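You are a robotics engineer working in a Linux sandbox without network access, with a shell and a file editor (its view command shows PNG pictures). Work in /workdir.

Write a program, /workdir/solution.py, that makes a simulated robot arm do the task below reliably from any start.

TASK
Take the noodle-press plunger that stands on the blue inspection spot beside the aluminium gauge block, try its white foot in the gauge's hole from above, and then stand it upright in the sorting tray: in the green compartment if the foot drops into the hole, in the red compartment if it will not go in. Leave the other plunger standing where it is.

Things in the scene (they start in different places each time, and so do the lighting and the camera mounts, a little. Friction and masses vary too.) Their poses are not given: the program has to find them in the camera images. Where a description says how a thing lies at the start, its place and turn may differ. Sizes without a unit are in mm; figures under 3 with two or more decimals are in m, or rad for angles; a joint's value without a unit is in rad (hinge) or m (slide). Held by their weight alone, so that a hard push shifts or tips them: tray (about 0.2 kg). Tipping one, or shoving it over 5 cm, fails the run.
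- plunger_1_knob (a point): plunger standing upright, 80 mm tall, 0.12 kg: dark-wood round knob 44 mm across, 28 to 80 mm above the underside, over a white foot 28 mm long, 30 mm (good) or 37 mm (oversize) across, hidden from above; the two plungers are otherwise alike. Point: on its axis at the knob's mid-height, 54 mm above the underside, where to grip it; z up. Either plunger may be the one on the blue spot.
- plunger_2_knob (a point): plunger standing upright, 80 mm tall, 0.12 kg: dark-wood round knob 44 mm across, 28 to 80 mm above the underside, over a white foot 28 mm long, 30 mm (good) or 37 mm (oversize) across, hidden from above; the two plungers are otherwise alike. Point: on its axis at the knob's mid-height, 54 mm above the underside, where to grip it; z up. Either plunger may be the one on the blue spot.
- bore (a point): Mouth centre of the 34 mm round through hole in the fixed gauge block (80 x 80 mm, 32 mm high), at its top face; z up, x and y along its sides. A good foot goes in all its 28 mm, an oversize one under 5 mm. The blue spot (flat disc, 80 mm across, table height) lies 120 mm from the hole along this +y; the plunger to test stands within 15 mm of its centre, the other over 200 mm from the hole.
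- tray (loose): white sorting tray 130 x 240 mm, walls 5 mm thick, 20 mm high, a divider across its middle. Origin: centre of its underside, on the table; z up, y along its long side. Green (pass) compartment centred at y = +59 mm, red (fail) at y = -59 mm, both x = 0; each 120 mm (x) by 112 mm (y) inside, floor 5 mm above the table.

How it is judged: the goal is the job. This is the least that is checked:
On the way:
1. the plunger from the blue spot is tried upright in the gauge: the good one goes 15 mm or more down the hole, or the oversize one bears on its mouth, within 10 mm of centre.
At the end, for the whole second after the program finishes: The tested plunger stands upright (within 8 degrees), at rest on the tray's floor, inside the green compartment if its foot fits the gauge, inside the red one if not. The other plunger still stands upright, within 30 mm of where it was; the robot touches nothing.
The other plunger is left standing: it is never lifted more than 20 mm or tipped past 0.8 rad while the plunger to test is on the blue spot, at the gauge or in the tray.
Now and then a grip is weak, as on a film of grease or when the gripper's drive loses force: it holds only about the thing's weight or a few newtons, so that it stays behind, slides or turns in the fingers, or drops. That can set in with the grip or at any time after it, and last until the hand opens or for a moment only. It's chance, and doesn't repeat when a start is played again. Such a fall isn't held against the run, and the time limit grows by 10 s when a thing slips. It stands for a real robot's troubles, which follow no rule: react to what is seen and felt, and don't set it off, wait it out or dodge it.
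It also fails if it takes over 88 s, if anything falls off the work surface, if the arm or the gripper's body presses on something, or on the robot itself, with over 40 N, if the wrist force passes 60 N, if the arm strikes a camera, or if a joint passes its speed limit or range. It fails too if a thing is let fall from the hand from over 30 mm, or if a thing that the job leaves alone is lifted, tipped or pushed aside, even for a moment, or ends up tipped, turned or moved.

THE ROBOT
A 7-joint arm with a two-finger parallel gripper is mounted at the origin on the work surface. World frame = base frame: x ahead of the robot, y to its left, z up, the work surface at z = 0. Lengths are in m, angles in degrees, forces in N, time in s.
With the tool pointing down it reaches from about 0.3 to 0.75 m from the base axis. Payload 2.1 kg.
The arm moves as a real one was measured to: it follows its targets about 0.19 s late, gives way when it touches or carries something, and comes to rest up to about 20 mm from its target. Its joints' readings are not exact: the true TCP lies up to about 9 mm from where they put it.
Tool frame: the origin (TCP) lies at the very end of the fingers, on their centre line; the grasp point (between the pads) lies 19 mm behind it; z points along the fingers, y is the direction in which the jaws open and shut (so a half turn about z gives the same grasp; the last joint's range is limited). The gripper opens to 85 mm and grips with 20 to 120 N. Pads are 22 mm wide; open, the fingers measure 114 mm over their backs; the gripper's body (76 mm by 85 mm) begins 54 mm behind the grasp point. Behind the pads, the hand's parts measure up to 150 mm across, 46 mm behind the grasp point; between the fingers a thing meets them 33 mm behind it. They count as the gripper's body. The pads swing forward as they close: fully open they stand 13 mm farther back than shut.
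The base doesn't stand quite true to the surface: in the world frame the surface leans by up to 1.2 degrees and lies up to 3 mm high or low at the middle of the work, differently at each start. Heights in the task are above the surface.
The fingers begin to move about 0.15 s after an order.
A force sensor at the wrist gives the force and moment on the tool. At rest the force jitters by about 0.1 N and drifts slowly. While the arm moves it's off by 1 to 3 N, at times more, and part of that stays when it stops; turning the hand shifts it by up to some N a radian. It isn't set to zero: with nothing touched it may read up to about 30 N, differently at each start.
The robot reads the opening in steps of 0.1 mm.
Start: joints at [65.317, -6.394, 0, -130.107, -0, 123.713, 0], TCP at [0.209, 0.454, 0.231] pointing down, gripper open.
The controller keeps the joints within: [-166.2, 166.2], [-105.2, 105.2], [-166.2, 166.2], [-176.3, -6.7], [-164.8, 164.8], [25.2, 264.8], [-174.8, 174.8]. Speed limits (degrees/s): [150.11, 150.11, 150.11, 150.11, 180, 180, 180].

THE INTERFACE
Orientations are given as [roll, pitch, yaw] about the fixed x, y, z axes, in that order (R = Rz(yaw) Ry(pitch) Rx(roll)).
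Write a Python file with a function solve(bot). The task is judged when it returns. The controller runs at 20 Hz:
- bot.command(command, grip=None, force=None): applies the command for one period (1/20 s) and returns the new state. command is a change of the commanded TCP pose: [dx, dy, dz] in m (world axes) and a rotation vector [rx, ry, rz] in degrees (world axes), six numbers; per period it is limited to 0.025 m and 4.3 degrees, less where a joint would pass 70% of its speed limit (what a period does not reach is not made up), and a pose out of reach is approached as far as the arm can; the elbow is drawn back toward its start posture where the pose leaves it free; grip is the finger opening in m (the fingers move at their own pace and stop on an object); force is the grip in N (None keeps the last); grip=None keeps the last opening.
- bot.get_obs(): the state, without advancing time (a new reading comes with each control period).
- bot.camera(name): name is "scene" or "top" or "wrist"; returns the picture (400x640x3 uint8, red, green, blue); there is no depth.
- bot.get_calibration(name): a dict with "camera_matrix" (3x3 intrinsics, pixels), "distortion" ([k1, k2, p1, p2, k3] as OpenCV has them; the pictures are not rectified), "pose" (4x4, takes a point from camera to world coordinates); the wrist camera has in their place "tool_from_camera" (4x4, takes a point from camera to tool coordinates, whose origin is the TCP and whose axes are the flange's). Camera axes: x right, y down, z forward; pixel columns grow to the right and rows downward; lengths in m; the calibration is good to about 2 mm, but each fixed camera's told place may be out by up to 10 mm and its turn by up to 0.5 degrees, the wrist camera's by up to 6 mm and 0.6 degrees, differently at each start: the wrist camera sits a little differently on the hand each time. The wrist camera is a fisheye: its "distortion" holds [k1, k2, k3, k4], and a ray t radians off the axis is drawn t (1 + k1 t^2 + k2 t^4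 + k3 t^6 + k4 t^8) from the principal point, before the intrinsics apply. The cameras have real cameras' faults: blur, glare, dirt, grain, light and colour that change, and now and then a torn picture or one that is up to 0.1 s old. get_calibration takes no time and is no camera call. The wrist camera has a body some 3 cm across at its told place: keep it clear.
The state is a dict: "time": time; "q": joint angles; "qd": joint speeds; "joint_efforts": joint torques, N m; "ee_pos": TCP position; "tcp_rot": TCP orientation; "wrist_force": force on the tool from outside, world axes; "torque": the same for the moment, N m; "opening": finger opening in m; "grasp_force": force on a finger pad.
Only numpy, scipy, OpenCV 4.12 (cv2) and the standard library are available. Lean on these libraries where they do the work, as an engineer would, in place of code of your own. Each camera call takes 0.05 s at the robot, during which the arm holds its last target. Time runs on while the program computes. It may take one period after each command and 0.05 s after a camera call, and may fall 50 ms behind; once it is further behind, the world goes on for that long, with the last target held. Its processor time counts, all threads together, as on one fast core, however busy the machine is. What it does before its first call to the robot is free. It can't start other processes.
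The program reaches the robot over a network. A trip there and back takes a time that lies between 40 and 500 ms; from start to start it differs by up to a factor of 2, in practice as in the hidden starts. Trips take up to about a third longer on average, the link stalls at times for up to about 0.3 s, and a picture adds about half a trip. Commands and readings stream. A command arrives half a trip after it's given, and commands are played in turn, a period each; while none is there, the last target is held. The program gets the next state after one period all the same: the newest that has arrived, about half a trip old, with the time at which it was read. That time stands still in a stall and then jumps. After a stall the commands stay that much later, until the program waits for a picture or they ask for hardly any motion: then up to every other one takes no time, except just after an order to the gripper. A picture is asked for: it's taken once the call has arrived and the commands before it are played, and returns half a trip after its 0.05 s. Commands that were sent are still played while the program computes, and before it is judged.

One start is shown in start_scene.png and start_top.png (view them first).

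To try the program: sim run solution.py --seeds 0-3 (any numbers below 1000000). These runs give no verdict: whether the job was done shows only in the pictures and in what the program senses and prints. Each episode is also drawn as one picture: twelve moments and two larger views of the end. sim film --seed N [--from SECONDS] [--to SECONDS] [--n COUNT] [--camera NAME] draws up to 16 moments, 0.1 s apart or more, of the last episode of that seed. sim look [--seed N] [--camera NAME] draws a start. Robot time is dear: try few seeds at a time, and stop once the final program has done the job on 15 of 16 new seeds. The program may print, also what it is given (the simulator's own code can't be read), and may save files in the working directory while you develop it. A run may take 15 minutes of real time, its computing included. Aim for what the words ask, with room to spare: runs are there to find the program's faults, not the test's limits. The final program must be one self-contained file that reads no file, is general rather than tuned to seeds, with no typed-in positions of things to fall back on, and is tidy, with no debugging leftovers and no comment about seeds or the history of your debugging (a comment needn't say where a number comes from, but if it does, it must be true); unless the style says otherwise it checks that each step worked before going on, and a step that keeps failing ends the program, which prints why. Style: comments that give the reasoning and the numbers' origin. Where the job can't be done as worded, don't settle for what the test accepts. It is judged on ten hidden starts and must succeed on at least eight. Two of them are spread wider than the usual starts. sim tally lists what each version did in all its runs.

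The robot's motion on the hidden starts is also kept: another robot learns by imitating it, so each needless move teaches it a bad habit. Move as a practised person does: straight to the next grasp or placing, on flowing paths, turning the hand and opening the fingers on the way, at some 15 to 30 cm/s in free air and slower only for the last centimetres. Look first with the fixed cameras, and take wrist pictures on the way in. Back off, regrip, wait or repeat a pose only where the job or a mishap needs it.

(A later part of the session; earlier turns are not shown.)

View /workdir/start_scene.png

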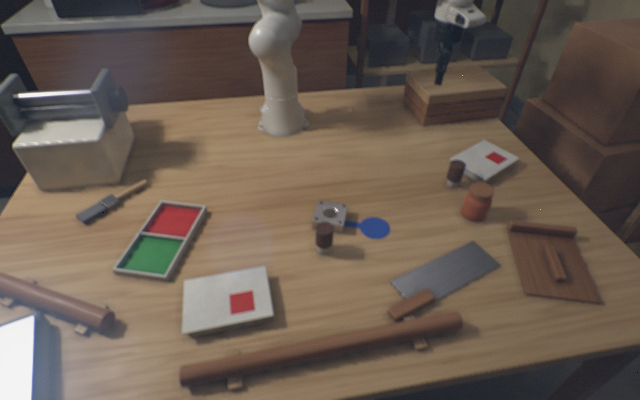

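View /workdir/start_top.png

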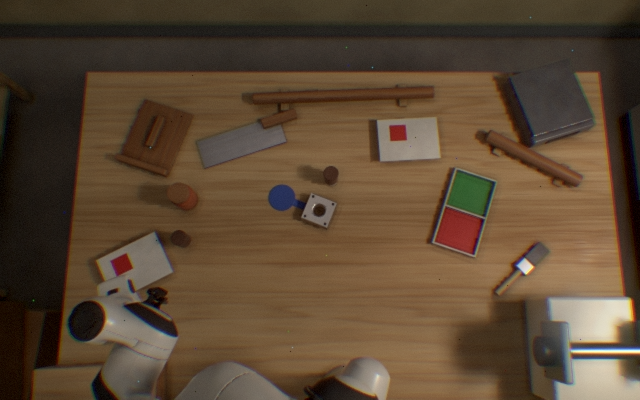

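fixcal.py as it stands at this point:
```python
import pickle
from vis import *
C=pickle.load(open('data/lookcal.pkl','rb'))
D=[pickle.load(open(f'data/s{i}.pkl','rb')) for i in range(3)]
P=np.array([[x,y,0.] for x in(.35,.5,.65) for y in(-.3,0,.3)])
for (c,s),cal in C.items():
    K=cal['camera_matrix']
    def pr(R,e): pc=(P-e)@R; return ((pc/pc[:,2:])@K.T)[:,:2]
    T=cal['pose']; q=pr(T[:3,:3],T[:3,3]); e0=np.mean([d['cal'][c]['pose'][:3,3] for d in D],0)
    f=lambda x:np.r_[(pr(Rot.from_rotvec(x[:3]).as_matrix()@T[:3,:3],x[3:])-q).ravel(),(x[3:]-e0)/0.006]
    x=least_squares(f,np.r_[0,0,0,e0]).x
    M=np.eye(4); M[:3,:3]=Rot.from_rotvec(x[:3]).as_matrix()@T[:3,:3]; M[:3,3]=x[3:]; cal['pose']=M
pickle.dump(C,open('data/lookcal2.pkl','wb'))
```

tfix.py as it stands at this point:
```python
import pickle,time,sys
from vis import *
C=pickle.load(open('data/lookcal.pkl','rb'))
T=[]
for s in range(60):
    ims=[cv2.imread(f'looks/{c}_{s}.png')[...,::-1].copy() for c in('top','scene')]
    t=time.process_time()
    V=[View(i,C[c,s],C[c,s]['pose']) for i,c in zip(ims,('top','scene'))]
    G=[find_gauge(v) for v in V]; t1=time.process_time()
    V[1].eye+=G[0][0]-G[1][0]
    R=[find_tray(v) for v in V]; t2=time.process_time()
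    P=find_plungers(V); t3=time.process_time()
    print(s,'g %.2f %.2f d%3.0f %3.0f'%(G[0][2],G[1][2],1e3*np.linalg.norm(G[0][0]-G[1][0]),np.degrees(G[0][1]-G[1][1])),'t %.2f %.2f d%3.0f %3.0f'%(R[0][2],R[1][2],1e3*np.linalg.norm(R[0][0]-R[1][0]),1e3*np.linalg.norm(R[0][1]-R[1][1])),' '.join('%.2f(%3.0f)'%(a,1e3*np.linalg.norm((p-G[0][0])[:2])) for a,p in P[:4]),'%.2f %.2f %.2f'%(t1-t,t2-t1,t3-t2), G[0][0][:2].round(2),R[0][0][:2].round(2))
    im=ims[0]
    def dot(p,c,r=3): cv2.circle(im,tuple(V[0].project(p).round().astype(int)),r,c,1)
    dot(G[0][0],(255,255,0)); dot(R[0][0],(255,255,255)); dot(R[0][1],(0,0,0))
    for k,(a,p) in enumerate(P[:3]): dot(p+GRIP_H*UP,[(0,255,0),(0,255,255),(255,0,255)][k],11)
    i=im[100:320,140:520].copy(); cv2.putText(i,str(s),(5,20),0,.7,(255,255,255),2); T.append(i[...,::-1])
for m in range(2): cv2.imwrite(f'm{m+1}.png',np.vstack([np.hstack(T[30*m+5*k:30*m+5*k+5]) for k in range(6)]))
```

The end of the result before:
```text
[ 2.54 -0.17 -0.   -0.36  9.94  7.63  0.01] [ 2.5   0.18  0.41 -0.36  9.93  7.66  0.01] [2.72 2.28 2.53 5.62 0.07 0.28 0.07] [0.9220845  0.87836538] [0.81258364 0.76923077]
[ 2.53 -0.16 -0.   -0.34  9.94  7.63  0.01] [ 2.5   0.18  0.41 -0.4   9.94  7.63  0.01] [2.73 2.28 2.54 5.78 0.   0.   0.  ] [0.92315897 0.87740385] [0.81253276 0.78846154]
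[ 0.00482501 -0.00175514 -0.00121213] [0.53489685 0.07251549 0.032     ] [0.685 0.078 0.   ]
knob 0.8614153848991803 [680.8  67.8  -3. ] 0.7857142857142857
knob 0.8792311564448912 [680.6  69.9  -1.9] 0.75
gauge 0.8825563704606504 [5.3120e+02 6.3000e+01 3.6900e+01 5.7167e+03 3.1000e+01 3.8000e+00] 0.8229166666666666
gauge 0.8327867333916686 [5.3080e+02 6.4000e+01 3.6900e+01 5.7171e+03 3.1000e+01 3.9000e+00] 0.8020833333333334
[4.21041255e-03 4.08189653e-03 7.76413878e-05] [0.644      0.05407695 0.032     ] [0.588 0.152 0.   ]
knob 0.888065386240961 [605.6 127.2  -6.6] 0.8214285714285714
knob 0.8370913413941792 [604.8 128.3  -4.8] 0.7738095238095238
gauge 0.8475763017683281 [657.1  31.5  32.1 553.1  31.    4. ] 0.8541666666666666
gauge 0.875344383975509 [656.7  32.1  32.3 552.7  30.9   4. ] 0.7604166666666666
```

```bash
cd /workdir; cat > p1_vision.py <<'E'
import cv2
import numpy as np
from scipy.optimize import least_squares
from scipy.spatial.transform import Rotation as Rot

cv2.setNumThreads(1)

# Sizes from the task description, in m.
KNOB_R, FOOT_H, PLUNGER_H = 0.022, 0.028, 0.080
KNOB_MID = (FOOT_H + PLUNGER_H) / 2
HOLE_R, BLOCK_HALF, BLOCK_H = 0.017, 0.040, 0.032
SPOT_R, SPOT_DIST = 0.040, 0.120
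CELL_PITCH, TRAY_FLOOR, TRAY_WALL = 0.118, 0.005, 0.020
OPEN, PAD_BACK = 0.085, 0.019

# Sizes measured in wrist pictures.
SCREW_AT, SCREW_R = 0.031, 0.004  # the four dark screw heads on the block
KNOB_SEEN_R = 0.0214              # the knob is faceted, so its outline is a little under 22 mm

UP = np.array([0.0, 0.0, 1.0])


class Failure(Exception):
    """The job cannot go on; the message says why."""


# ---------------------------------------------------------------- geometry

def unit(v):
    return v / np.linalg.norm(v, axis=-1, keepdims=True)


def heading(angle):
    angle = np.asarray(angle, float)
    return np.stack([np.cos(angle), np.sin(angle), 0 * angle], -1)


def apart(a, b):
    """Horizontal distance."""
    return np.linalg.norm((a - b)[..., :2], axis=-1)


def grid(half, step, heights=(0.0,)):
    """Trial shifts: a horizontal square of points at each of the heights."""
    r = np.arange(-half, half + step / 2, step)
    z, y, x = np.meshgrid(heights, r, r, indexing="ij")
    return np.stack([x.ravel(), y.ravel(), z.ravel()], -1)


# An outline is a pair (points, tangents). Closed ones run anticlockwise as the camera sees them.

def circle(centre, radius, n, start=0.0, stop=2 * np.pi):
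    a = start + (np.arange(n) + 0.5) / n * (stop - start)
    return centre + radius * heading(a), heading(a + np.pi / 2)


def segment(a, b, n):
    a, b = np.array(a), np.array(b)
    return a + (np.arange(n)[:, None] + 0.5) / n * (b - a), np.tile(unit(b - a), (n, 1))


def join(*outlines):
    return tuple(np.concatenate(part) for part in zip(*outlines))


def corners(centre, half, yaw):
    return centre + half * np.sqrt(2) * heading(yaw + np.pi / 4 + np.arange(4) * np.pi / 2)


def block_outline(hole, yaw, n):
    c = corners(hole, BLOCK_HALF, yaw)
    return join(*[segment(c[i - 1], c[i], n) for i in range(4)])


def gauge_outline(hole, yaw):
    """The block's top edges and screws. The hole's glinting chamfer makes a poor edge."""
    return join(block_outline(hole, yaw, 12), *[circle(c, SCREW_R, 14) for c in corners(hole, SCREW_AT, yaw)])


def knob_outline(middle, axis, eye, n):
    """Silhouette of the knob with its middle and axis (foot to top) as given, seen from `eye`."""
    side = np.cross(axis, eye - middle)
    frame = np.array([np.cross(unit(side), axis), unit(side), axis])  # x faces the camera
    half = np.arccos(min(KNOB_SEEN_R / np.linalg.norm(side), 0.999))
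    high = (PLUNGER_H - KNOB_MID) * UP * np.sign(axis @ (eye - middle))
    left, right = KNOB_SEEN_R * heading(-half), KNOB_SEEN_R * heading(half)
    points, tangents = join(circle(-high, KNOB_SEEN_R, 2 * n, -half, half),
                            segment(right - high, right + high, n),
                            circle(high, KNOB_SEEN_R, 2 * n, half, 2 * np.pi - half),
                            segment(left + high, left - high, n))
    return middle + points @ frame, np.sign(high[2]) * tangents @ frame


def pad_outline():
    """Edges of the open pads in the tool frame, as measured in wrist pictures (mean of 40 starts)."""
    tip, near, far, gap, thick = -0.014, -0.008, 0.012, 0.0427, 0.0076
    parts = []
    for s in (-1, 1):
        y, back = s * gap, s * (gap + thick)
        parts += [segment([near + 0.003, y, tip], [far - 0.004, y, tip], 8),
                  segment([far, y, tip - 0.004], [far, y, tip - 0.018], 8),
                  segment([near, y + s * 0.002, tip], [near, y + s * 0.006, tip], 6),
                  segment([near, back, tip - 0.002], [near, back, tip - 0.009], 4)]
    return join(*parts)


# ---------------------------------------------------------------- pictures

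class View:
    """One picture and the camera that took it, with ways to hold an outline against it."""

    def __init__(self, image, calibration, pose):
        self.K, self.dist = np.array(calibration["camera_matrix"]), np.array(calibration["distortion"])
        self.fisheye = "tool_from_camera" in calibration
        self.R, self.eye = pose[:3, :3], pose[:3, 3].copy()
        self.colour = cv2.GaussianBlur(image.astype(np.float32), (0, 0), 0.8)
        # In log colour a step is a ratio, whatever the light; 15 keeps the grain in the darks down.
        self.log = np.log(self.colour + 15)
        # Edge direction as a doubled angle, of unit length wherever the slope is above the grain's.
        # Unlike contrast, it survives glare and dirt.
        gx, gy = (cv2.Sobel(self.log, -1, i, 1 - i, scale=1 / 8) for i in (1, 0))
        xx, yy, xy = (cv2.transform(p, np.ones((1, 3))) for p in (gx * gx, gy * gy, gx * gy))
        energy = xx + yy + 0.02 ** 2
        self.edges = cv2.merge([(xx - yy) / energy, 2 * xy / energy])

    def project(self, points):
        c = (points - self.eye) @ self.R
        xy = c[..., :2] / np.maximum(c[..., 2:], 1e-3)
        r2 = xy[..., :1] ** 2 + xy[..., 1:] ** 2 + 1e-12
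        if self.fisheye:
            t = np.arctan(np.sqrt(r2))
            scale = t * np.polyval([*self.dist[::-1], 1], t * t) / np.sqrt(r2)
        else:  # the fixed cameras' distortion is radial only
            scale = np.polyval([self.dist[4], self.dist[1], self.dist[0], 1], r2)
        return xy * scale * self.K.diagonal()[:2] + self.K[:2, 2]

    def contains(self, pixels):
        return ((pixels > 4) & (pixels < np.array(self.colour.shape[1::-1]) - 5)).all(-1)

    @staticmethod
    def sample(image, pixels):
        where = pixels.reshape(-1, pixels.shape[-2], 2).astype(np.float32)
        values = cv2.remap(image, where, None, cv2.INTER_LINEAR, borderMode=cv2.BORDER_CONSTANT)
        return values.reshape(*pixels.shape[:-1], -1)

    def log_at(self, points):
        return self.sample(self.log, self.project(points))

    def normals(self, points, tangents):
        t = unit(self.project(points + 1e-4 * tangents) - self.project(points))
        return np.stack([-t[..., 1], t[..., 0]], -1)

    def probe(self, outline, shifts):
        """For each shift and outline point: how well an edge there runs along the outline
        (-1 to 1), and the log colour just outside less that just inside."""
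        n = self.normals(*outline)
        px = self.project(outline[0] + shifts[:, None])
        e = self.sample(self.edges, px)
        along = e[..., 0] * (n[:, 0] ** 2 - n[:, 1] ** 2) + e[..., 1] * 2 * n[:, 0] * n[:, 1]
        return along, self.sample(self.log, px + 1.5 * n) - self.sample(self.log, px - 1.5 * n)

    def edge_score(self, outline, shifts):
        return self.probe(outline, shifts)[0].mean(1)

    def dark_score(self, outline, shifts):
        """Like edge_score, for a thing that is darker than its ground in at least one colour."""
        along, step = self.probe(outline, shifts)
        most = np.maximum(np.maximum(step[..., 0], step[..., 1]), step[..., 2])
        return np.minimum(along, np.tanh(most / 0.1)).mean(1)

    def fit(self, model, guess, slack):
        """Refine the parameters of the outline model(parameters) until it lies on the picture's
        edges. A parameter that strays by its slack costs as much as a point one pixel off.
        Returns the parameters and the share of the points that ended on an edge."""
        x = np.array(guess, float)
        for reach in (5, 3, 2):  # px searched to either side
            outline = model(x)
            px, n = self.project(outline[0]), self.normals(*outline)
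            offsets = np.arange(-reach - 1, reach + 1.1, 0.5)
            profile = self.sample(self.colour, px[:, None] + offsets[:, None] * n[:, None])
            slope = np.linalg.norm(profile[:, 2:] - profile[:, :-2], axis=-1)
            offsets = offsets[1:-1]
            k = (slope * np.exp(-0.5 * (offsets / (1.5 * reach)) ** 2))[:, 1:-1].argmax(1) + 1
            a, b, c = (slope[np.arange(len(k)), k + i] for i in (-1, 0, 1))
            crest = (b >= a) & (b >= c) & self.contains(px)
            edge = px + (offsets[k] + crest * 0.25 * (a - c) / np.minimum(a - 2 * b + c, -1e-6))[:, None] * n
            weight = crest * np.tanh(b / 6)

            def misses(p):
                return ((self.project(model(p)[0]) - edge) * n).sum(1)

            x = least_squares(lambda p: np.r_[weight * misses(p), (p - guess) / slack], x,
                              loss="cauchy", f_scale=reach / 4, x_scale=slack, max_nfev=4).x
        return x, np.mean((weight > 0.3) & (abs(misses(x)) < 1.2))


def best_trial(score, trials, shifts):
    """The trial and shift with the highest score(trial, shifts), and that score."""
    scores = np.array([score(trial, shifts) for trial in trials])
    i, j = np.unravel_index(scores.argmax(), scores.shape)
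    return trials[i], shifts[j], scores[i, j]


# ---------------------------------------------------------------- the fixed cameras

# The part of the surface that is searched: the arm's reach with a margin, in 4 mm cells.
MAP_STEP = 0.004
MAP = np.stack(np.meshgrid(np.arange(0.12, 0.92, MAP_STEP), np.arange(-0.68, 0.68, MAP_STEP), [0.0],
                           indexing="ij"), -1)[:, :, 0]


def disc_mean(image, radius):
    k = cv2.getStructuringElement(cv2.MORPH_ELLIPSE, (2 * round(radius / MAP_STEP) + 1,) * 2)
    return cv2.filter2D(image, -1, k / k.sum())


def peaks(image, radius, count):
    """Places on the map of the highest local maxima."""
    size = 2 * round(radius / MAP_STEP) + 1
    i, j = np.nonzero(image >= cv2.dilate(image, np.ones((size, size), np.uint8)))
    best = np.argsort(-image[i, j])[:count]
    return MAP[i[best], j[best]]


def spot_of(hole, yaw):
    return hole + SPOT_DIST * heading(yaw + np.pi / 2) - BLOCK_H * UP


def find_gauge(view):
    """(score, hole, yaw): take the bluest discs, and swing the block round each until it fits."""
    def score(trial, shifts):
        spot, yaw = trial
        hole = spot - spot_of(0, yaw)
        outline = join(circle(spot, SPOT_R, 12), block_outline(hole, yaw, 4), circle(hole, HOLE_R + 0.001, 8))
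        along, step = view.probe(outline, shifts)
        bluer = np.tanh((step[:, :12, 0] - step[:, :12, 2]) / 0.2).mean(1)
        darker = np.tanh(step[:, -8:, 1] / 0.2).mean(1)
        return (bluer + along[:, 12:-8].mean(1) + darker) / 3

    flat = view.log_at(MAP)
    blue = flat[..., 2] - (flat[..., 0] + flat[..., 1]) / 2
    spots = peaks(disc_mean(blue, 0.032) - disc_mean(blue, 0.07), 0.04, 3)
    trials = [(spot, yaw) for spot in spots for yaw in np.radians(np.arange(0, 360, 8))]
    (spot, yaw), shift, _ = best_trial(score, trials, grid(0.016, 0.004))
    trials = [(spot + shift, yaw + a) for a in np.radians(np.arange(-8, 9, 2))]
    (spot, yaw), shift, s = best_trial(score, trials, grid(0.014, 0.002))
    return s, spot + shift - spot_of(0, yaw), yaw


def find_tray(view):
    """(score, green centre, red centre): the two squares side by side that differ most in tint."""
    # The walls hide part of the floor; what is left is centred on the plane halfway up them.
    plane = (TRAY_FLOOR + TRAY_WALL) / 2 * UP

    def score(trial, shifts):
        green, yaw = trial
        cell = green + plane + Rot.from_euler("z", yaw).apply(grid(0.05, 0.025))
        c = view.log_at(np.concatenate([cell, cell - CELL_PITCH * heading(yaw)]) + shifts[:, None])
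        tint = (c[..., 1] - c[..., 0]).reshape(len(shifts), 2, -1)
        return tint[:, 0].mean(1) - tint[:, 1].mean(1) - tint.std(2).sum(1)

    flat = view.log_at(MAP + plane)
    greens = peaks(disc_mean(flat[..., 1] - (flat[..., 0] + flat[..., 2]) / 2, 0.05), 0.06, 2)
    greens = [*greens, *peaks(disc_mean(flat[..., 1] - np.maximum(flat[..., 0], flat[..., 2]), 0.05), 0.06, 2)]
    trials = [(green, yaw) for green in greens for yaw in np.radians(np.arange(0, 360, 10))]
    (green, yaw), shift, _ = best_trial(score, trials, grid(0.01, 0.01))
    trials = [(green + shift, yaw + a) for a in np.radians(np.arange(-9, 10, 3))]
    (green, yaw), shift, s = best_trial(score, trials, grid(0.018, 0.003))
    return s, green + shift, green + shift - CELL_PITCH * heading(yaw)


def find_plungers(top, scene, spot, slop):
    """[(score, knob middle)], best first, of upright knobs that both cameras see, and place
    within `slop` of each other. Flat dark things (labels, shadows) fit in one view only."""
    starts = [spot]
    for view in (top, scene):
        grey = view.log_at(MAP + KNOB_MID * UP)[..., 1]
        starts += list(peaks(disc_mean(grey, 0.04) - disc_mean(grey, 0.018), 0.02, 20))
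    shifts = grid(0.024, 0.003)
    side = round(len(shifts) ** 0.5)
    window = np.ones((2 * round(slop / 0.003) + 1,) * 2, np.uint8)

    def best_near(middle):
        a, b = (v.dark_score(knob_outline(middle, UP, v.eye, 4), shifts).astype(np.float32) for v in (top, scene))
        b = cv2.dilate(b.reshape(side, side), window).ravel()
        both = (a + b + np.minimum(a, b)) / 3
        i = (both + 0.1 * a).argmax()
        return both[i], middle + shifts[i]

    rough = sorted((best_near(p + KNOB_MID * UP) for p in starts), key=lambda f: -f[0])[:10]
    found = []
    for s, p in sorted((best_near(p) for _, p in rough), key=lambda f: -f[0]):
        if all(apart(p, q) > 2 * KNOB_R for _, q in found):
            found.append((s, p))
    return found


# ---------------------------------------------------------------- the wrist camera

def find_pads(view):
    """(score, shift) of the open pads in a view whose frame is the tool's."""
    points, tangents = pad_outline()
    _, shift, _ = best_trial(view.edge_score, [(points, tangents)], grid(0.009, 0.0006, np.arange(-3, 4) * 0.002))
    x, s = view.fit(lambda p: (Rot.from_euler("z", p[3]).apply(points) + p[:3], tangents),
                    np.r_[shift, 0], np.r_[0.005, 0.005, 0.005, 0.01])
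    return s, x[:3]


def find_standing(view, guess, reach):
    """(score, middle) of an upright knob within `reach` of the guess."""
    outline = knob_outline(guess, UP, view.eye, 8)
    _, shift, _ = best_trial(view.dark_score, [outline], grid(reach, 0.0015, (-0.01, 0, 0.01)))
    middle, _ = view.fit(lambda p: knob_outline(p, UP, view.eye, 14), guess + shift, np.full(3, 0.01))
    return view.dark_score(knob_outline(middle, UP, view.eye, 14), grid(0, 1))[0], middle


def find_hole(view, hole, yaw, reach, hidden):
    """(score, hole, yaw) of the gauge within `reach` of the guess; hidden(pixels) tells what the
    hand covers."""
    def visible(hole, yaw):
        px = view.project(gauge_outline(hole, yaw)[0])
        keep = view.contains(px) & ~hidden(px)
        return lambda p: tuple(part[keep] for part in gauge_outline(p[:3], p[3]))

    model = visible(hole, yaw)
    trials = [np.r_[hole + z * UP, yaw + a] for z in (-0.006, 0, 0.006) for a in np.radians([-4, 0, 4])]
    trial, shift, _ = best_trial(lambda p, shifts: view.edge_score(model(p), shifts), trials, grid(reach, 0.001))
    x = trial + np.r_[shift, 0]
    model = visible(x[:3], x[3])
    x, s = view.fit(model, x, np.r_[0.01, 0.01, 0.01, 0.1])
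    return s, x[:3], x[3]
E
cat > p2_arm.py <<'E'


# ---------------------------------------------------------------- the arm

DT = 0.05
FREE_SPEED, ACCEL, TURN_SPEED = 0.30, 0.8, np.radians(70)  # peak values, per s


def pointing_down(yaw):
    return Rot.from_euler("xyz", [np.pi, 0, yaw])


class Arm:
    """Smooth moves toward a goal pose. The arm sags and sticks by some mm, so the gap between
    what was commanded and what came of it is tracked and added to the commands."""

    def __init__(self, bot):
        self.bot, self.state = bot, bot.get_obs()
        self.goal, self.turn = self.pos, self.rot
        self.sent, self.sent_turn = self.pos, self.rot
        self.miss = np.zeros(3)
        self.clock, self.lag = 0.0, 0.5
        self.history = [np.r_[-1.0, self.sent]]
        self.watch = None  # called after each period

    pos = property(lambda self: np.array(self.state["ee_pos"]))
    rot = property(lambda self: Rot.from_euler("xyz", self.state["tcp_rot"], degrees=True))
    force = property(lambda self: np.array(self.state["wrist_force"]))
    time = property(lambda self: self.state["time"])

    def step(self, learn=(1, 1, 1), **gripper):
        """One period toward the goal; `learn` says along which axes the arm is free of contact."""
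        target = self.goal - self.miss
        turn = (self.turn * self.sent_turn.inv()).as_rotvec(degrees=True)
        before = self.time
        self.state = self.bot.command([*(target - self.sent), *turn], **gripper)
        self.clock = max(self.clock + DT, self.time)
        self.history = self.history[-60:] + [np.r_[self.clock - DT / 2, self.sent], np.r_[self.clock, target]]
        self.sent, self.sent_turn = target, self.turn
        if self.time > before:
            # Compare with the command one lag ago, along the axes that were about still then:
            # there the lag need not be known well.
            h = np.array(self.history)
            then = np.array([np.interp(self.time - self.lag + np.array([-0.15, 0, 0.15]), h[:, 0], c) for c in h.T[1:]])
            still = np.exp(-(np.ptp(then, axis=1) / 0.004) ** 2)
            self.miss += 0.2 * still * learn * (self.pos - then[:, 1] - self.miss)
            self.miss = self.miss.clip(-0.025, 0.025)
        if self.watch:
            self.watch()

    def move(self, *points, turn=None, speed=FREE_SPEED, until=None, **gripper):
        """Pass by the points to the last one. Each leg eases in and out and starts before the one
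        before it has ended, which rounds the corners. The hand turns during the longest leg.
        Returns True if until() cut the move short."""
        start, first = self.goal, self.turn
        legs = np.diff([start, *points], axis=0)
        lengths = np.linalg.norm(legs, axis=1)
        spin = np.zeros(3) if turn is None else (turn * first.inv()).as_rotvec()
        main = lengths.argmax()
        # Smoothstep peaks at 1.5 times its mean speed, and at 6 length / time^2.
        times = np.maximum(1.5 * lengths / speed, np.sqrt(6 * lengths / ACCEL)) + DT
        times[main] = max(times[main], 1.5 * np.linalg.norm(spin) / TURN_SPEED)
        begins = np.r_[0, np.cumsum(times[:-1] - 0.45 * np.minimum(times[:-1], times[1:]))]
        for t in np.arange(DT, begins[-1] + times[-1] + DT, DT):
            u = ((t - begins) / times).clip(0, 1)
            u = u * u * (3 - 2 * u)
            self.goal, self.turn = start + u @ legs, Rot.from_rotvec(u[main] * spin) * first
            self.step(**gripper)
            gripper = {}
            if until and until():
                return True
        return False

    def wait(self, done, limit, **options):
        """Hold the goal until done(), or for `limit` seconds; returns done()."""
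        for _ in range(round(limit / DT)):
            if done():
                break
            self.step(**options)
        return done()

    def picture(self, name):
        image = self.bot.camera(name)
        self.state = self.bot.get_obs()
        return image
E
cat > p3_job.py <<'E'


GRIP_H = 0.057
class Job:
    def __init__(self, bot):
        self.arm = Arm(bot)
        self.cal = {n: bot.get_calibration(n) for n in ("top", "scene", "wrist")}
        self.mount = np.array(self.cal["wrist"]["tool_from_camera"])
    def wrist(self, image):
        T=np.eye(4); T[:3,:3]=self.arm.rot.as_matrix(); T[:3,3]=self.arm.pos
        return View(image,self.cal['wrist'],T@self.mount)
    def run(self):
        arm=self.arm
        a=arm.picture('top'); t=arm.time; b=arm.picture('scene'); arm.lag=(arm.time-t-.05)/1.5+.24
        top,scene=View(a,self.cal['top'],self.cal['top']['pose']),View(b,self.cal['scene'],self.cal['scene']['pose'])
        g,g2=find_gauge(top),find_gauge(scene); scene.eye+=g[1]-g2[1]
        _,hole,gy=g; tray=find_tray(top)
        P=find_plungers(top,scene,spot_of(hole,gy),.012); print(arm.lag,g,g2,tray,P[:3])
        k=min((p for _,p in P[:2]),key=lambda p:apart(p,hole))
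        turn=pointing_down(np.arctan2(hole[1],hole[0]))
        arm.move(k+.11*UP,k+.07*UP,turn=turn); arm.wait(lambda:False,.2)
        im=arm.picture('wrist'); s,sh=find_pads(View(im,self.cal['wrist'],self.mount)); self.mount[:3,3]-=sh
        s2,k2=find_standing(self.wrist(im),k,.035); print(s,sh,s2,k2,k2-k)
        if s2<.5: return
        hole=hole+k2-k; off=k2-k
        g=k2+(GRIP_H-KNOB_MID-PAD_BACK)*UP
        arm.move(g+.055*UP,g,speed=.12); arm.wait(lambda:False,.5); print('grasp err',arm.pos-g)
        arm.picture('wrist')
        arm.step(grip=0.,force=50); arm.wait(lambda:False,1.2); print(arm.state['opening'],arm.state['grasp_force'])
        foot=arm.rot.inv().apply(k2-KNOB_MID*UP-arm.pos); foot[1]=0; print('foot',foot)
        arm.picture('wrist')
        h=hole-arm.rot.apply(foot)
        arm.move(g+.08*UP,h+.048*UP,h+.02*UP); arm.wait(lambda:False,.3)
        v=self.wrist(arm.picture('wrist'))
        s,h2,gy=find_hole(v,hole,gy,.015,lambda px:px[:,1]>205); print(s,h2,h2-hole,arm.pos-arm.goal)
        h=h2-arm.rot.apply(foot); f0=arm.force
        arm.move(h+.012*UP)
        for i in range(80):
            z=max(arm.goal[2]-.025*DT,arm.pos[2]-.014,h[2]-.025)
            arm.goal=np.r_[(h2-arm.rot.apply(foot))[:2],z]; fr=arm.pos[2]-h[2]>0
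            arm.step(learn=(fr,fr,0))
            if i%4==0: print(arm.time,(1e3*(arm.pos-h)).round(1),(1e3*(arm.goal-h)).round(1),(arm.force-f0).round(1))
        arm.picture('wrist')
        good=arm.pos[2]<h[2]-.015
        c=tray[1 if good else 2]+off+TRAY_FLOOR*UP-arm.rot.apply(foot)
        arm.move(h+.04*UP,c+.065*UP,c+.02*UP); arm.wait(lambda:False,.3); arm.picture('wrist'); f0=arm.force
        for i in range(80):
            arm.goal=np.r_[c[:2],max(arm.goal[2]-.025*DT,arm.pos[2]-.014)]; arm.step(learn=(0,0,0))
            if (arm.force-f0)[2]>4: break
        print('floor',arm.pos-c)
        arm.move(arm.pos,grip=OPEN); arm.wait(lambda:False,.8)
        arm.move(arm.goal+.08*UP); arm.wait(lambda:False,.2); arm.picture('wrist')
def solve(bot):
    np.set_printoptions(precision=4,suppress=True)
    Job(bot).run()
E
cat > harness.py <<'E'


import pickle as _pk, time as _tm, os as _os
_solve=solve
class _Rec:
    def __init__(s,b): s.b=b; s.log=[]; s.pics=[]; s.cmd=np.zeros(3)
    def command(s,c,**k):
        o=s.b.command(c,**k); s.cmd=s.cmd+np.array(c[:3]); s.log.append(dict(o,cmd=s.cmd,k=k)); return o
    def camera(s,n):
        im=s.b.camera(n); s.pics.append((n,im,s.b.get_obs())); return im
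    def get_obs(s): return s.b.get_obs()
    def get_calibration(s,n): return s.b.get_calibration(n)
def solve(bot):
    np.set_printoptions(precision=4,suppress=True,linewidth=200,legacy='1.25')
    r=_Rec(bot); cal={n:bot.get_calibration(n) for n in('top','scene','wrist')}; o0=bot.get_obs()
    try: _solve(r)
    finally:
        tag='%d_%d'%(_tm.time()%1e5,_os.getpid()); print('LOG',tag)
        _pk.dump(dict(log=r.log,pics=r.pics,cal=cal,o0=o0),open(f'/workdir/data/r_{tag}.pkl','wb'))
E
cat > dev.sh <<'E'
#!/bin/bash
# dev.sh seeds [extra harness] : run with logging, file logs by seed
cat p1_vision.py p2_arm.py p3_job.py $2 harness.py > dev.py
sim run dev.py --seeds $1 | tee out.txt
awk '/^seed [0-9]+:/{s=$2; sub(":","",s)} /LOG/{print "mv data/r_"$2".pkl data/run"s".pkl"}' out.txt | sh
E
chmod +x dev.sh
cat > tfix.py <<'E'
import pickle,time,sys
from p1_vision import *
C=pickle.load(open('data/lookcal2.pkl','rb'))
for s in range(60):
    ims=[cv2.imread(f'looks/{c}_{s}.png')[...,::-1].copy() for c in('top','scene')]
    t=time.process_time()
    V=[View(i,C[c,s],C[c,s]['pose']) for i,c in zip(ims,('top','scene'))]
    G=[find_gauge(v) for v in V]; t1=time.process_time()
    d=apart(G[0][1],G[1][1])
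    if d<.05: V[1].eye+=G[0][1]-G[1][1]
    R=[find_tray(v) for v in V]; t2=time.process_time()
    P=find_plungers(*V,spot_of(*G[0][1:]),.012 if d<.05 else .024); t3=time.process_time()
    print(s,'g %.2f %.2f d%3.0f %3.0f'%(G[0][0],G[1][0],1e3*d,np.degrees(G[0][2]-G[1][2])),'t %.2f %.2f d%3.0f %3.0f'%(R[0][0],R[1][0],1e3*apart(R[0][1],R[1][1]),1e3*apart(R[0][2],R[1][2])),' '.join('%.2f(%3.0f)'%(a,1e3*apart(p,G[0][1])) for a,p in P[:4]),'%.2f %.2f %.2f'%(t1-t,t2-t1,t3-t2))
E
OMP_NUM_THREADS=1 python3 tfix.py; ./dev.sh 0-1
```

```text
0 g 0.84 0.95 d 13   0 t 1.14 0.66 d  7   7 0.91(149) 0.89(294) 0.49(274) 0.32(380) 0.38 0.17 0.21
1 g 0.90 0.93 d 21  -2 t 0.99 0.69 d  1   1 0.86(288) 0.84(110) 0.42(229) 0.36(407) 0.38 0.16 0.21
2 g 0.97 0.92 d 12  -4 t 1.03 0.56 d  9   9 0.95(270) 0.86(349) 0.49(333) 0.30( 12) 0.39 0.16 0.21
3 g 0.89 0.88 d  2  -2 t 1.02 0.61 d 11   6 0.84(148) 0.74(348) 0.49(327) 0.32(567) 0.39 0.16 0.22
4 g 0.92 0.93 d 26   2 t 0.85 0.55 d  8   8 0.94(315) 0.83(122) 0.44(229) 0.29(  1) 0.38 0.15 0.21
5 g 0.94 0.89 d 25   0 t 1.05 1.04 d  6   6 0.95(216) 0.92(341) 0.47(377) 0.37(407) 0.40 0.16 0.21
6 g 0.89 0.90 d 20   0 t 1.20 0.65 d  5   3 0.89(377) 0.78(118) 0.51(259) 0.45(108) 0.40 0.16 0.21
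7 g 0.90 0.86 d  3   2 t 1.22 0.50 d  4   7 0.90(247) 0.87(119) 0.47(264) 0.32(  4) 0.40 0.16 0.21
8 g 0.98 0.85 d 30  -4 t 1.10 0.38 d 10   5 0.93(252) 0.92( 95) 0.47(318) 0.32(742) 0.39 0.17 0.22
9 g 0.97 0.92 d 27   0 t 0.93 0.56 d  4   4 0.91(130) 0.89(378) 0.44(172) 0.26(792) 0.38 0.16 0.22
10 g 0.94 0.89 d 18   0 t 1.11 0.62 d  8   8 0.94(472) 0.82(127) 0.50(257) 0.28(687) 0.38 0.16 0.21
11 g 0.91 0.92 d 39  -4 t 0.75 0.51 d 13  10 0.87(324) 0.79(122) 0.33(193) 0.31(  4) 0.39 0.17 0.22
12 g 0.93 0.87 d 30   0 t 0.96 0.68 d  7   7 0.72(129) 0.48(435) 0.34(  3) 0.32(452) 0.20 0.06 0.10
13 g 0.89 0.86 d 20   2 t 1.09 0.83 d  5   5 0.73(131) 0.71(353) 0.42(214) 0.40(142) 0.19 0.06 0.10
14 g 0.93 0.78 d  3  -6 t 1.00 0.59 d 15  15 0.89(268) 0.78(120) 0.40(234) 0.33(359) 0.18 0.07 0.10
15 g 0.92 0.88 d 28  -2 t 0.59 0.56 d 15  12 0.87(132) 0.77(449) 0.48(  6) 0.45(213) 0.17 0.06 0.10
16 g 0.95 0.89 d  5  -2 t 0.89 0.44 d  5   5 0.93(407) 0.84(123) 0.48(274) 0.29(  7) 0.17 0.06 0.10
17 g 0.92 0.91 d  7   0 t 0.61 0.68 d  6   6 0.73(104) 0.47(333) 0.45(350) 0.26( 11) 0.17 0.06 0.10
18 g 0.97 0.94 d 23   0 t 0.87 0.63 d  1   1 0.93(200) 0.85(113) 0.46(369) 0.35(  1) 0.30 0.12 0.16
19 g 0.92 0.90 d 24   0 t 0.68 0.73 d  6   6 0.93(251) 0.77(128) 0.44(252) 0.36(  6) 0.29 0.12 0.16
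20 g 0.98 0.98 d 16   0 t 1.21 0.56 d  5   7 0.93(284) 0.78(147) 0.51(242) 0.32(575) 0.29 0.12 0.16
21 g 0.97 0.88 d 16  -2 t 1.14 0.34 d  5   5 0.92(120) 0.87(285) 0.45(237) 0.33(  4) 0.29 0.12 0.17
22 g 0.96 0.90 d 11  -2 t 1.27 0.60 d  9   9 0.85(122) 0.82(412) 0.52(211) 0.39(  4) 0.31 0.12 0.16
23 g 0.92 0.86 d 12  -2 t 0.73 0.62 d  4   6 0.85(555) 0.84(121) 0.45(  6) 0.32(158) 0.30 0.12 0.16
24 g 0.97 0.94 d 17   0 t 1.27 0.50 d  4   4 0.94(260) 0.93(285) 0.45(357) 0.40(  7) 0.30 0.12 0.16
25 g 0.98 0.86 d 25  -2 t 0.96 0.38 d  9   9 0.92(148) 0.87(378) 0.43(275) 0.33(  3) 0.30 0.12 0.16
26 g 0.92 0.88 d 25   0 t 1.04 0.62 d  4   8 0.91(410) 0.85(114) 0.46(257) 0.29(  1) 0.29 0.12 0.17
27 g 0.88 0.84 d 32   2 t 0.97 0.55 d 11  11 0.88(260) 0.81(127) 0.42(405) 0.39(  3) 0.30 0.12 0.17
28 g 0.94 0.85 d  5  -4 t 0.89 0.59 d  9  10 0.84(244) 0.81(126) 0.50(288) 0.40(  1) 0.30 0.12 0.17
29 g 0.96 0.77 d  9  -4 t 1.32 0.26 d 11   5 0.82(116) 0.73(350) 0.44(345) 0.31(  5) 0.31 0.12 0.17
30 g 0.98 0.84 d 14   0 t 0.74 0.80 d  9   9 0.77(151) 0.74(316) 0.47(279) 0.38(  7) 0.30 0.13 0.17
31 g 0.92 0.94 d 26   0 t 1.00 0.47 d  8   8 0.96(372) 0.87(116) 0.38(217) 0.33(  7) 0.20 0.08 0.15
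32 g 0.96 0.95 d 12  -4 t 1.11 0.53 d  6   8 0.76(353) 0.62(317) 0.42(315) 0.37(  7) 0.21 0.08 0.12
33 g 0.89 0.90 d 21  -2 t 0.94 0.61 d  8   8 0.74(203) 0.73(117) 0.48(231) 0.32( 11) 0.30 0.08 0.15
34 g 0.98 0.93 d 28  -2 t 0.86 0.67 d  3   3 0.88(257) 0.79(157) 0.47(293) 0.45(  5) 0.19 0.07 0.13
35 g 0.99 0.87 d 20  -2 t 1.05 0.43 d  1   1 0.97(308) 0.86(146) 0.42(165) 0.35(  4) 0.27 0.12 0.12
36 g 0.97 0.84 d 24   0 t 0.92 0.56 d  4   4 0.93(212) 0.87(114) 0.41(345) 0.36(  5) 0.17 0.06 0.10
37 g 0.94 0.93 d 21   2 t 0.92 0.67 d  3   3 0.94(379) 0.90(281) 0.38(609) 0.36(186) 0.18 0.07 0.14
38 g 0.98 0.83 d 28  -2 t 0.91 0.38 d  6   6 0.86(497) 0.77(118) 0.41(280) 0.34(569) 0.25 0.07 0.10
39 g 0.93 0.91 d 29   0 t 0.51 0.55 d 10  10 0.90(293) 0.75(169) 0.43(282) 0.30(  9) 0.25 0.07 0.13
40 g 0.86 0.84 d 29  -2 t 1.14 0.54 d  8   8 0.90(263) 0.87(102) 0.46(280) 0.30( 12) 0.20 0.06 0.10
41 g 0.95 0.87 d  9  -2 t 0.97 0.88 d  7   7 0.94(400) 0.88(121) 0.44(254) 0.41(  6) 0.20 0.06 0.10
42 g 0.97 0.91 d 16  -4 t 0.98 0.63 d 16  16 0.89(189) 0.89(354) 0.48(312) 0.32(  4) 0.19 0.06 0.10
43 g 0.98 0.96 d 26   0 t 1.19 0.53 d  8  10 0.79(343) 0.58(224) 0.43(332) 0.36(  5) 0.18 0.06 0.10
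44 g 0.97 0.91 d 32  -2 t 0.98 0.34 d 12  12 0.93(226) 0.92(378) 0.47(337) 0.37(  8) 0.17 0.06 0.10
45 g 0.93 0.92 d 23   0 t 0.97 0.69 d  5   7 0.85(377) 0.85(127) 0.42(169) 0.34(  4) 0.17 0.07 0.10
46 g 0.97 0.97 d 24  -2 t 1.05 0.56 d  6   6 0.92(109) 0.90(316) 0.48(292) 0.40( 12) 0.18 0.07 0.10
47 g 0.93 0.89 d 22  -2 t 0.96 0.56 d  7   7 0.91(232) 0.77(114) 0.49(270) 0.34(  8) 0.18 0.07 0.10
48 g 0.96 0.91 d  6  -4 t 1.05 0.57 d 12  12 0.80(229) 0.80(307) 0.46(335) 0.34(526) 0.18 0.07 0.10
49 g 0.92 0.88 d 23   0 t 1.14 0.51 d  9   7 0.93(391) 0.82(112) 0.49(213) 0.33(  6) 0.18 0.07 0.10
50 g 0.89 0.88 d 24  -2 t 1.17 0.66 d  4   4 0.93(402) 0.85(118) 0.43(146) 0.34( 10) 0.19 0.07 0.11
51 g 0.90 0.56 d 20  -6 t 0.98 0.66 d  1   1 0.83(436) 0.78(119) 0.44(167) 0.28(491) 0.19 0.08 0.11
52 g 0.92 0.88 d 27  -2 t 1.09 0.61 d  7  13 0.88(354) 0.79(126) 0.50(253) 0.28(423) 0.23 0.10 0.13
53 g 0.98 0.77 d 21  -4 t 0.63 0.64 d  9  15 0.76(316) 0.71(117) 0.48(379) 0.38(  5) 0.26 0.10 0.15
54 g 0.92 0.95 d 23   0 t 1.01 0.57 d  5   5 0.90(288) 0.89(128) 0.47(290) 0.30(  8) 0.22 0.07 0.11
55 g 0.89 0.87 d 24  -2 t 0.99 0.58 d  3   3 0.92(291) 0.81( 94) 0.50(171) 0.33( 13) 0.21 0.09 0.10
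56 g 0.94 0.87 d 22   0 t 0.91 0.41 d 12  12 0.89(364) 0.85(313) 0.52(158) 0.33(725) 0.18 0.06 0.10
57 g 0.98 0.95 d 27  -2 t 0.96 0.54 d 15  10 0.92(331) 0.88(356) 0.50(147) 0.35(595) 0.18 0.07 0.12
58 g 0.97 0.96 d 18  -2 t 1.02 0.64 d  5   5 0.95(321) 0.95(276) 0.44(191) 0.27( 11) 0.22 0.07 0.12
59 g 0.92 0.85 d 16   0 t 0.99 0.42 d  9   9 0.81(316) 0.80(129) 0.50(378) 0.29(  0) 0.23 0.08 0.13
seed 0: ran (24.79 s, 0.38 s of it while the program computed)
  peaks (forces smoothed over 0.04 s; joint_speed as a share of its limit): {'wrist_N': 6.56, 'joint_speed': 0.32}
  printed:
    0.4511333333333333 (0.8489075720034434, array([0.5349, 0.0725, 0.032 ]), 5.689773361501515) (0.9268026107461861, array([0.5109, 0.0745, 0.032 ]), 5.689773361501515) (1.12764, array([ 0.365, -0.195,  0.   ]), array([ 0.4821, -0.2094,  0.    ])) [(0.93058795, array([0.683, 0.078, 0.054])), (0.9050934, array([0.532, 0.366, 0.054])), (0.46161374, array([ 0.739, -0.109,  0.054]))]
    0.8076923076923077 [ 0.0027 -0.0017 -0.0007] 0.9575667761308666 [0.6827 0.0715 0.0574] [-0.0003 -0.0065  0.0034]
    grasp err [-0.0003  0.0003 -0.002 ]
    0.04292 50.78897371888161
    foot [-0.0011  0.      0.0369]
    0.8787878787878788 [0.5328 0.0644 0.0378] [-0.0018 -0.0016  0.0024] [-0.0041 -0.0007  0.0067]
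    11.45 [-2.5  1.4 24.3] [-0.  -0.  10.7] [-0.1 -0.  -0. ]
    11.6583 [-1.4  1.3 20.8] [-0.1 -0.   8.6] [ 0.2 -0.2  0.6]
    11.8583 [-1.3  1.1 14. ] [-0.1  0.   3.6] [-0.  -0.1 -0. ]
    12.0583 [-1.1  0.9 10.6] [-0.   0.  -1.4] [ 0.2  0.2 -0. ]
    12.2333 [-0.6  0.5  7.9] [-0.1  0.1 -5.8] [0.1 0.2 0.4]
    12.4583 [-0.1 -0.2  2.3] [-0.1  0.1 -9.7] [-0.1  0.2  0.2]
    12.6583 [-0.1 -0.2 -2.6] [ -0.1   0.1 -14.7] [ 0.3 -0.   0.2]
    12.8583 [ 0.5 -0.  -3.5] [ -0.1   0.1 -17.5] [-0.5 -0.   3.4]
    13.0417 [ 1.  -0.  -3.6] [ -0.2   0.1 -17.6] [-1.2 -0.2  6.9]
    13.2583 [ 1.2 -0.  -3.7] [ -0.2   0.1 -17.7] [-1.3 -0.2  7.3]
    13.4583 [ 1.2  0.  -3.7] [ -0.2   0.1 -17.7] [-1.5 -0.1  7.3]
    13.6417 [ 1.2 -0.  -3.7] [ -0.2   0.1 -17.7] [-1.4 -0.2  7.4]
    13.8583 [ 1.2 -0.  -3.7] [ -0.2   0.1 -17.7] [-1.6 -0.2  7.4]
    14.05 [ 1.2  0.  -3.7] [ -0.2   0.1 -17.7] [-1.6 -0.1  7.5]
    14.25 [ 1.2  0.  -3.7] [ -0.2   0.1 -17.7] [-1.6 -0.1  7.7]
    14.4583 [ 1.2 -0.  -3.7] [ -0.2   0.1 -17.7] [-1.5 -0.2  7.6]
    14.6583 [ 1.2  0.  -3.7] [ -0.2   0.1 -17.7] [-1.7 -0.1  7.6]
    14.8583 [ 1.2 -0.  -3.7] [ -0.2   0.1 -17.7] [-1.6 -0.2  7.6]
    15.05 [ 1.2  0.  -3.7] [ -0.2   0.1 -17.7] [-1.5 -0.2  7.7]
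    15.25 [ 1.2  0.  -3.7] [ -0.2   0.1 -17.7] [-1.6 -0.1  7.8]
    floor [-0.0016  0.0031 -0.004 ]
    LOG 16275_12752
seed 1: ran (24.78 s, 0.7 s of it while the program computed)
  peaks (forces smoothed over 0.04 s; joint_speed as a share of its limit): {'wrist_N': 6.14, 'joint_speed': 0.15}
  printed:
    0.4733333333333334 (0.9021852277600791, array([0.6443, 0.054 , 0.032 ]), 0.4886921905584123) (0.9283756769708541, array([0.6636, 0.0382, 0.032 ]), 0.5585053606381855) (1.0221839, array([ 0.532, -0.159,  0.   ]), array([ 0.4677, -0.258 ,  0.    ])) [(0.84643054, array([0.498, 0.302, 0.054])), (0.8291311, array([0.588, 0.151, 0.054])), (0.42594066, array([ 0.751, -0.15 ,  0.054]))]
    0.9038461538461539 [ 0.0022  0.0041 -0.0001] 0.8919449462258707 [0.6049 0.1292 0.0534] [ 0.0169 -0.0218 -0.0006]
    grasp err [-0.0026  0.0016  0.0003]
    0.04292 51.260293783270754
    foot [-0.0018  0.      0.0397]
    0.8125 [0.6621 0.0339 0.0292] [ 0.0009  0.0017 -0.0022] [-0.0073  0.0002 -0.0029]
    11.1917 [-6.2 -1.1 19.2] [-0.1 -0.  10.7] [0.  0.2 0.2]
    11.35 [-4.8 -0.3 16.6] [-0.  -0.1  5.7] [ 0.3  0.4 -0. ]
    11.5917 [-3.6  0.5  9.9] [ 0.2 -0.1  0.7] [-0.1  0.2 -0.2]
    11.775 [-3.5  0.1  5.8] [ 0.3 -0.1 -4.3] [ 0.1  0.2 -0.4]
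    11.9667 [-2.9 -0.4  1.7] [ 0.3 -0.1 -9.3] [ 0.4 -0.3 -0.1]
    12.2 [-1.7 -0.3 -3.8] [  0.3  -0.1 -14.3] [ 0.1  0.4 -0. ]
    12.35 [-0.9 -0.2 -7.6] [  0.3  -0.1 -19.3] [ 0.3 -0.1 -0.2]
    12.6 [ -0.8  -0.3 -14.1] [  0.4  -0.1 -24.3] [-0.2  0.3  0.2]
    12.8 [ -0.9  -0.2 -19. ] [  0.4  -0.1 -25. ] [-0.2  0.1 -0. ]
    13.0 [ -1.   -0.2 -23.7] [  0.4  -0.1 -25. ] [-0.1 -0.3  0.1]
    13.2 [ -0.9  -0.3 -25.7] [  0.4  -0.1 -25. ] [-0.6 -0.1  0.1]
    13.4 [ -0.9  -0.3 -25.7] [  0.4  -0.1 -25. ] [-0.7  0.   0.1]
    13.5917 [ -0.9  -0.3 -25.7] [  0.4  -0.1 -25. ] [-0.6  0.   0.2]
    13.8 [ -1.   -0.3 -25.7] [  0.4  -0.1 -25. ] [-0.7  0.2  0.2]
    13.975 [ -0.9  -0.3 -25.7] [  0.5  -0.1 -25. ] [-0.5  0.   0.1]
    14.1917 [ -0.9  -0.3 -25.8] [  0.5  -0.1 -25. ] [-0.7  0.1  0.2]
    14.375 [ -0.9  -0.3 -25.7] [  0.5  -0.1 -25. ] [-0.8  0.2  0.2]
    14.5917 [ -0.9  -0.3 -25.7] [  0.5  -0.1 -25. ] [-0.7  0.2  0.1]
    14.8 [ -0.9  -0.3 -25.7] [  0.5  -0.1 -25. ] [-0.8  0.3  0.1]
    15.0 [ -0.9  -0.3 -25.8] [  0.5  -0.1 -25. ] [-0.7  0.1  0. ]
    floor [0.0043 0.0014 0.001 ]
    LOG 16276_12751
seed 0 drawn, picture: /workdir/pics/film_7_0.png
seed 1 drawn, picture: /workdir/pics/film_7_1.png
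2 run
```

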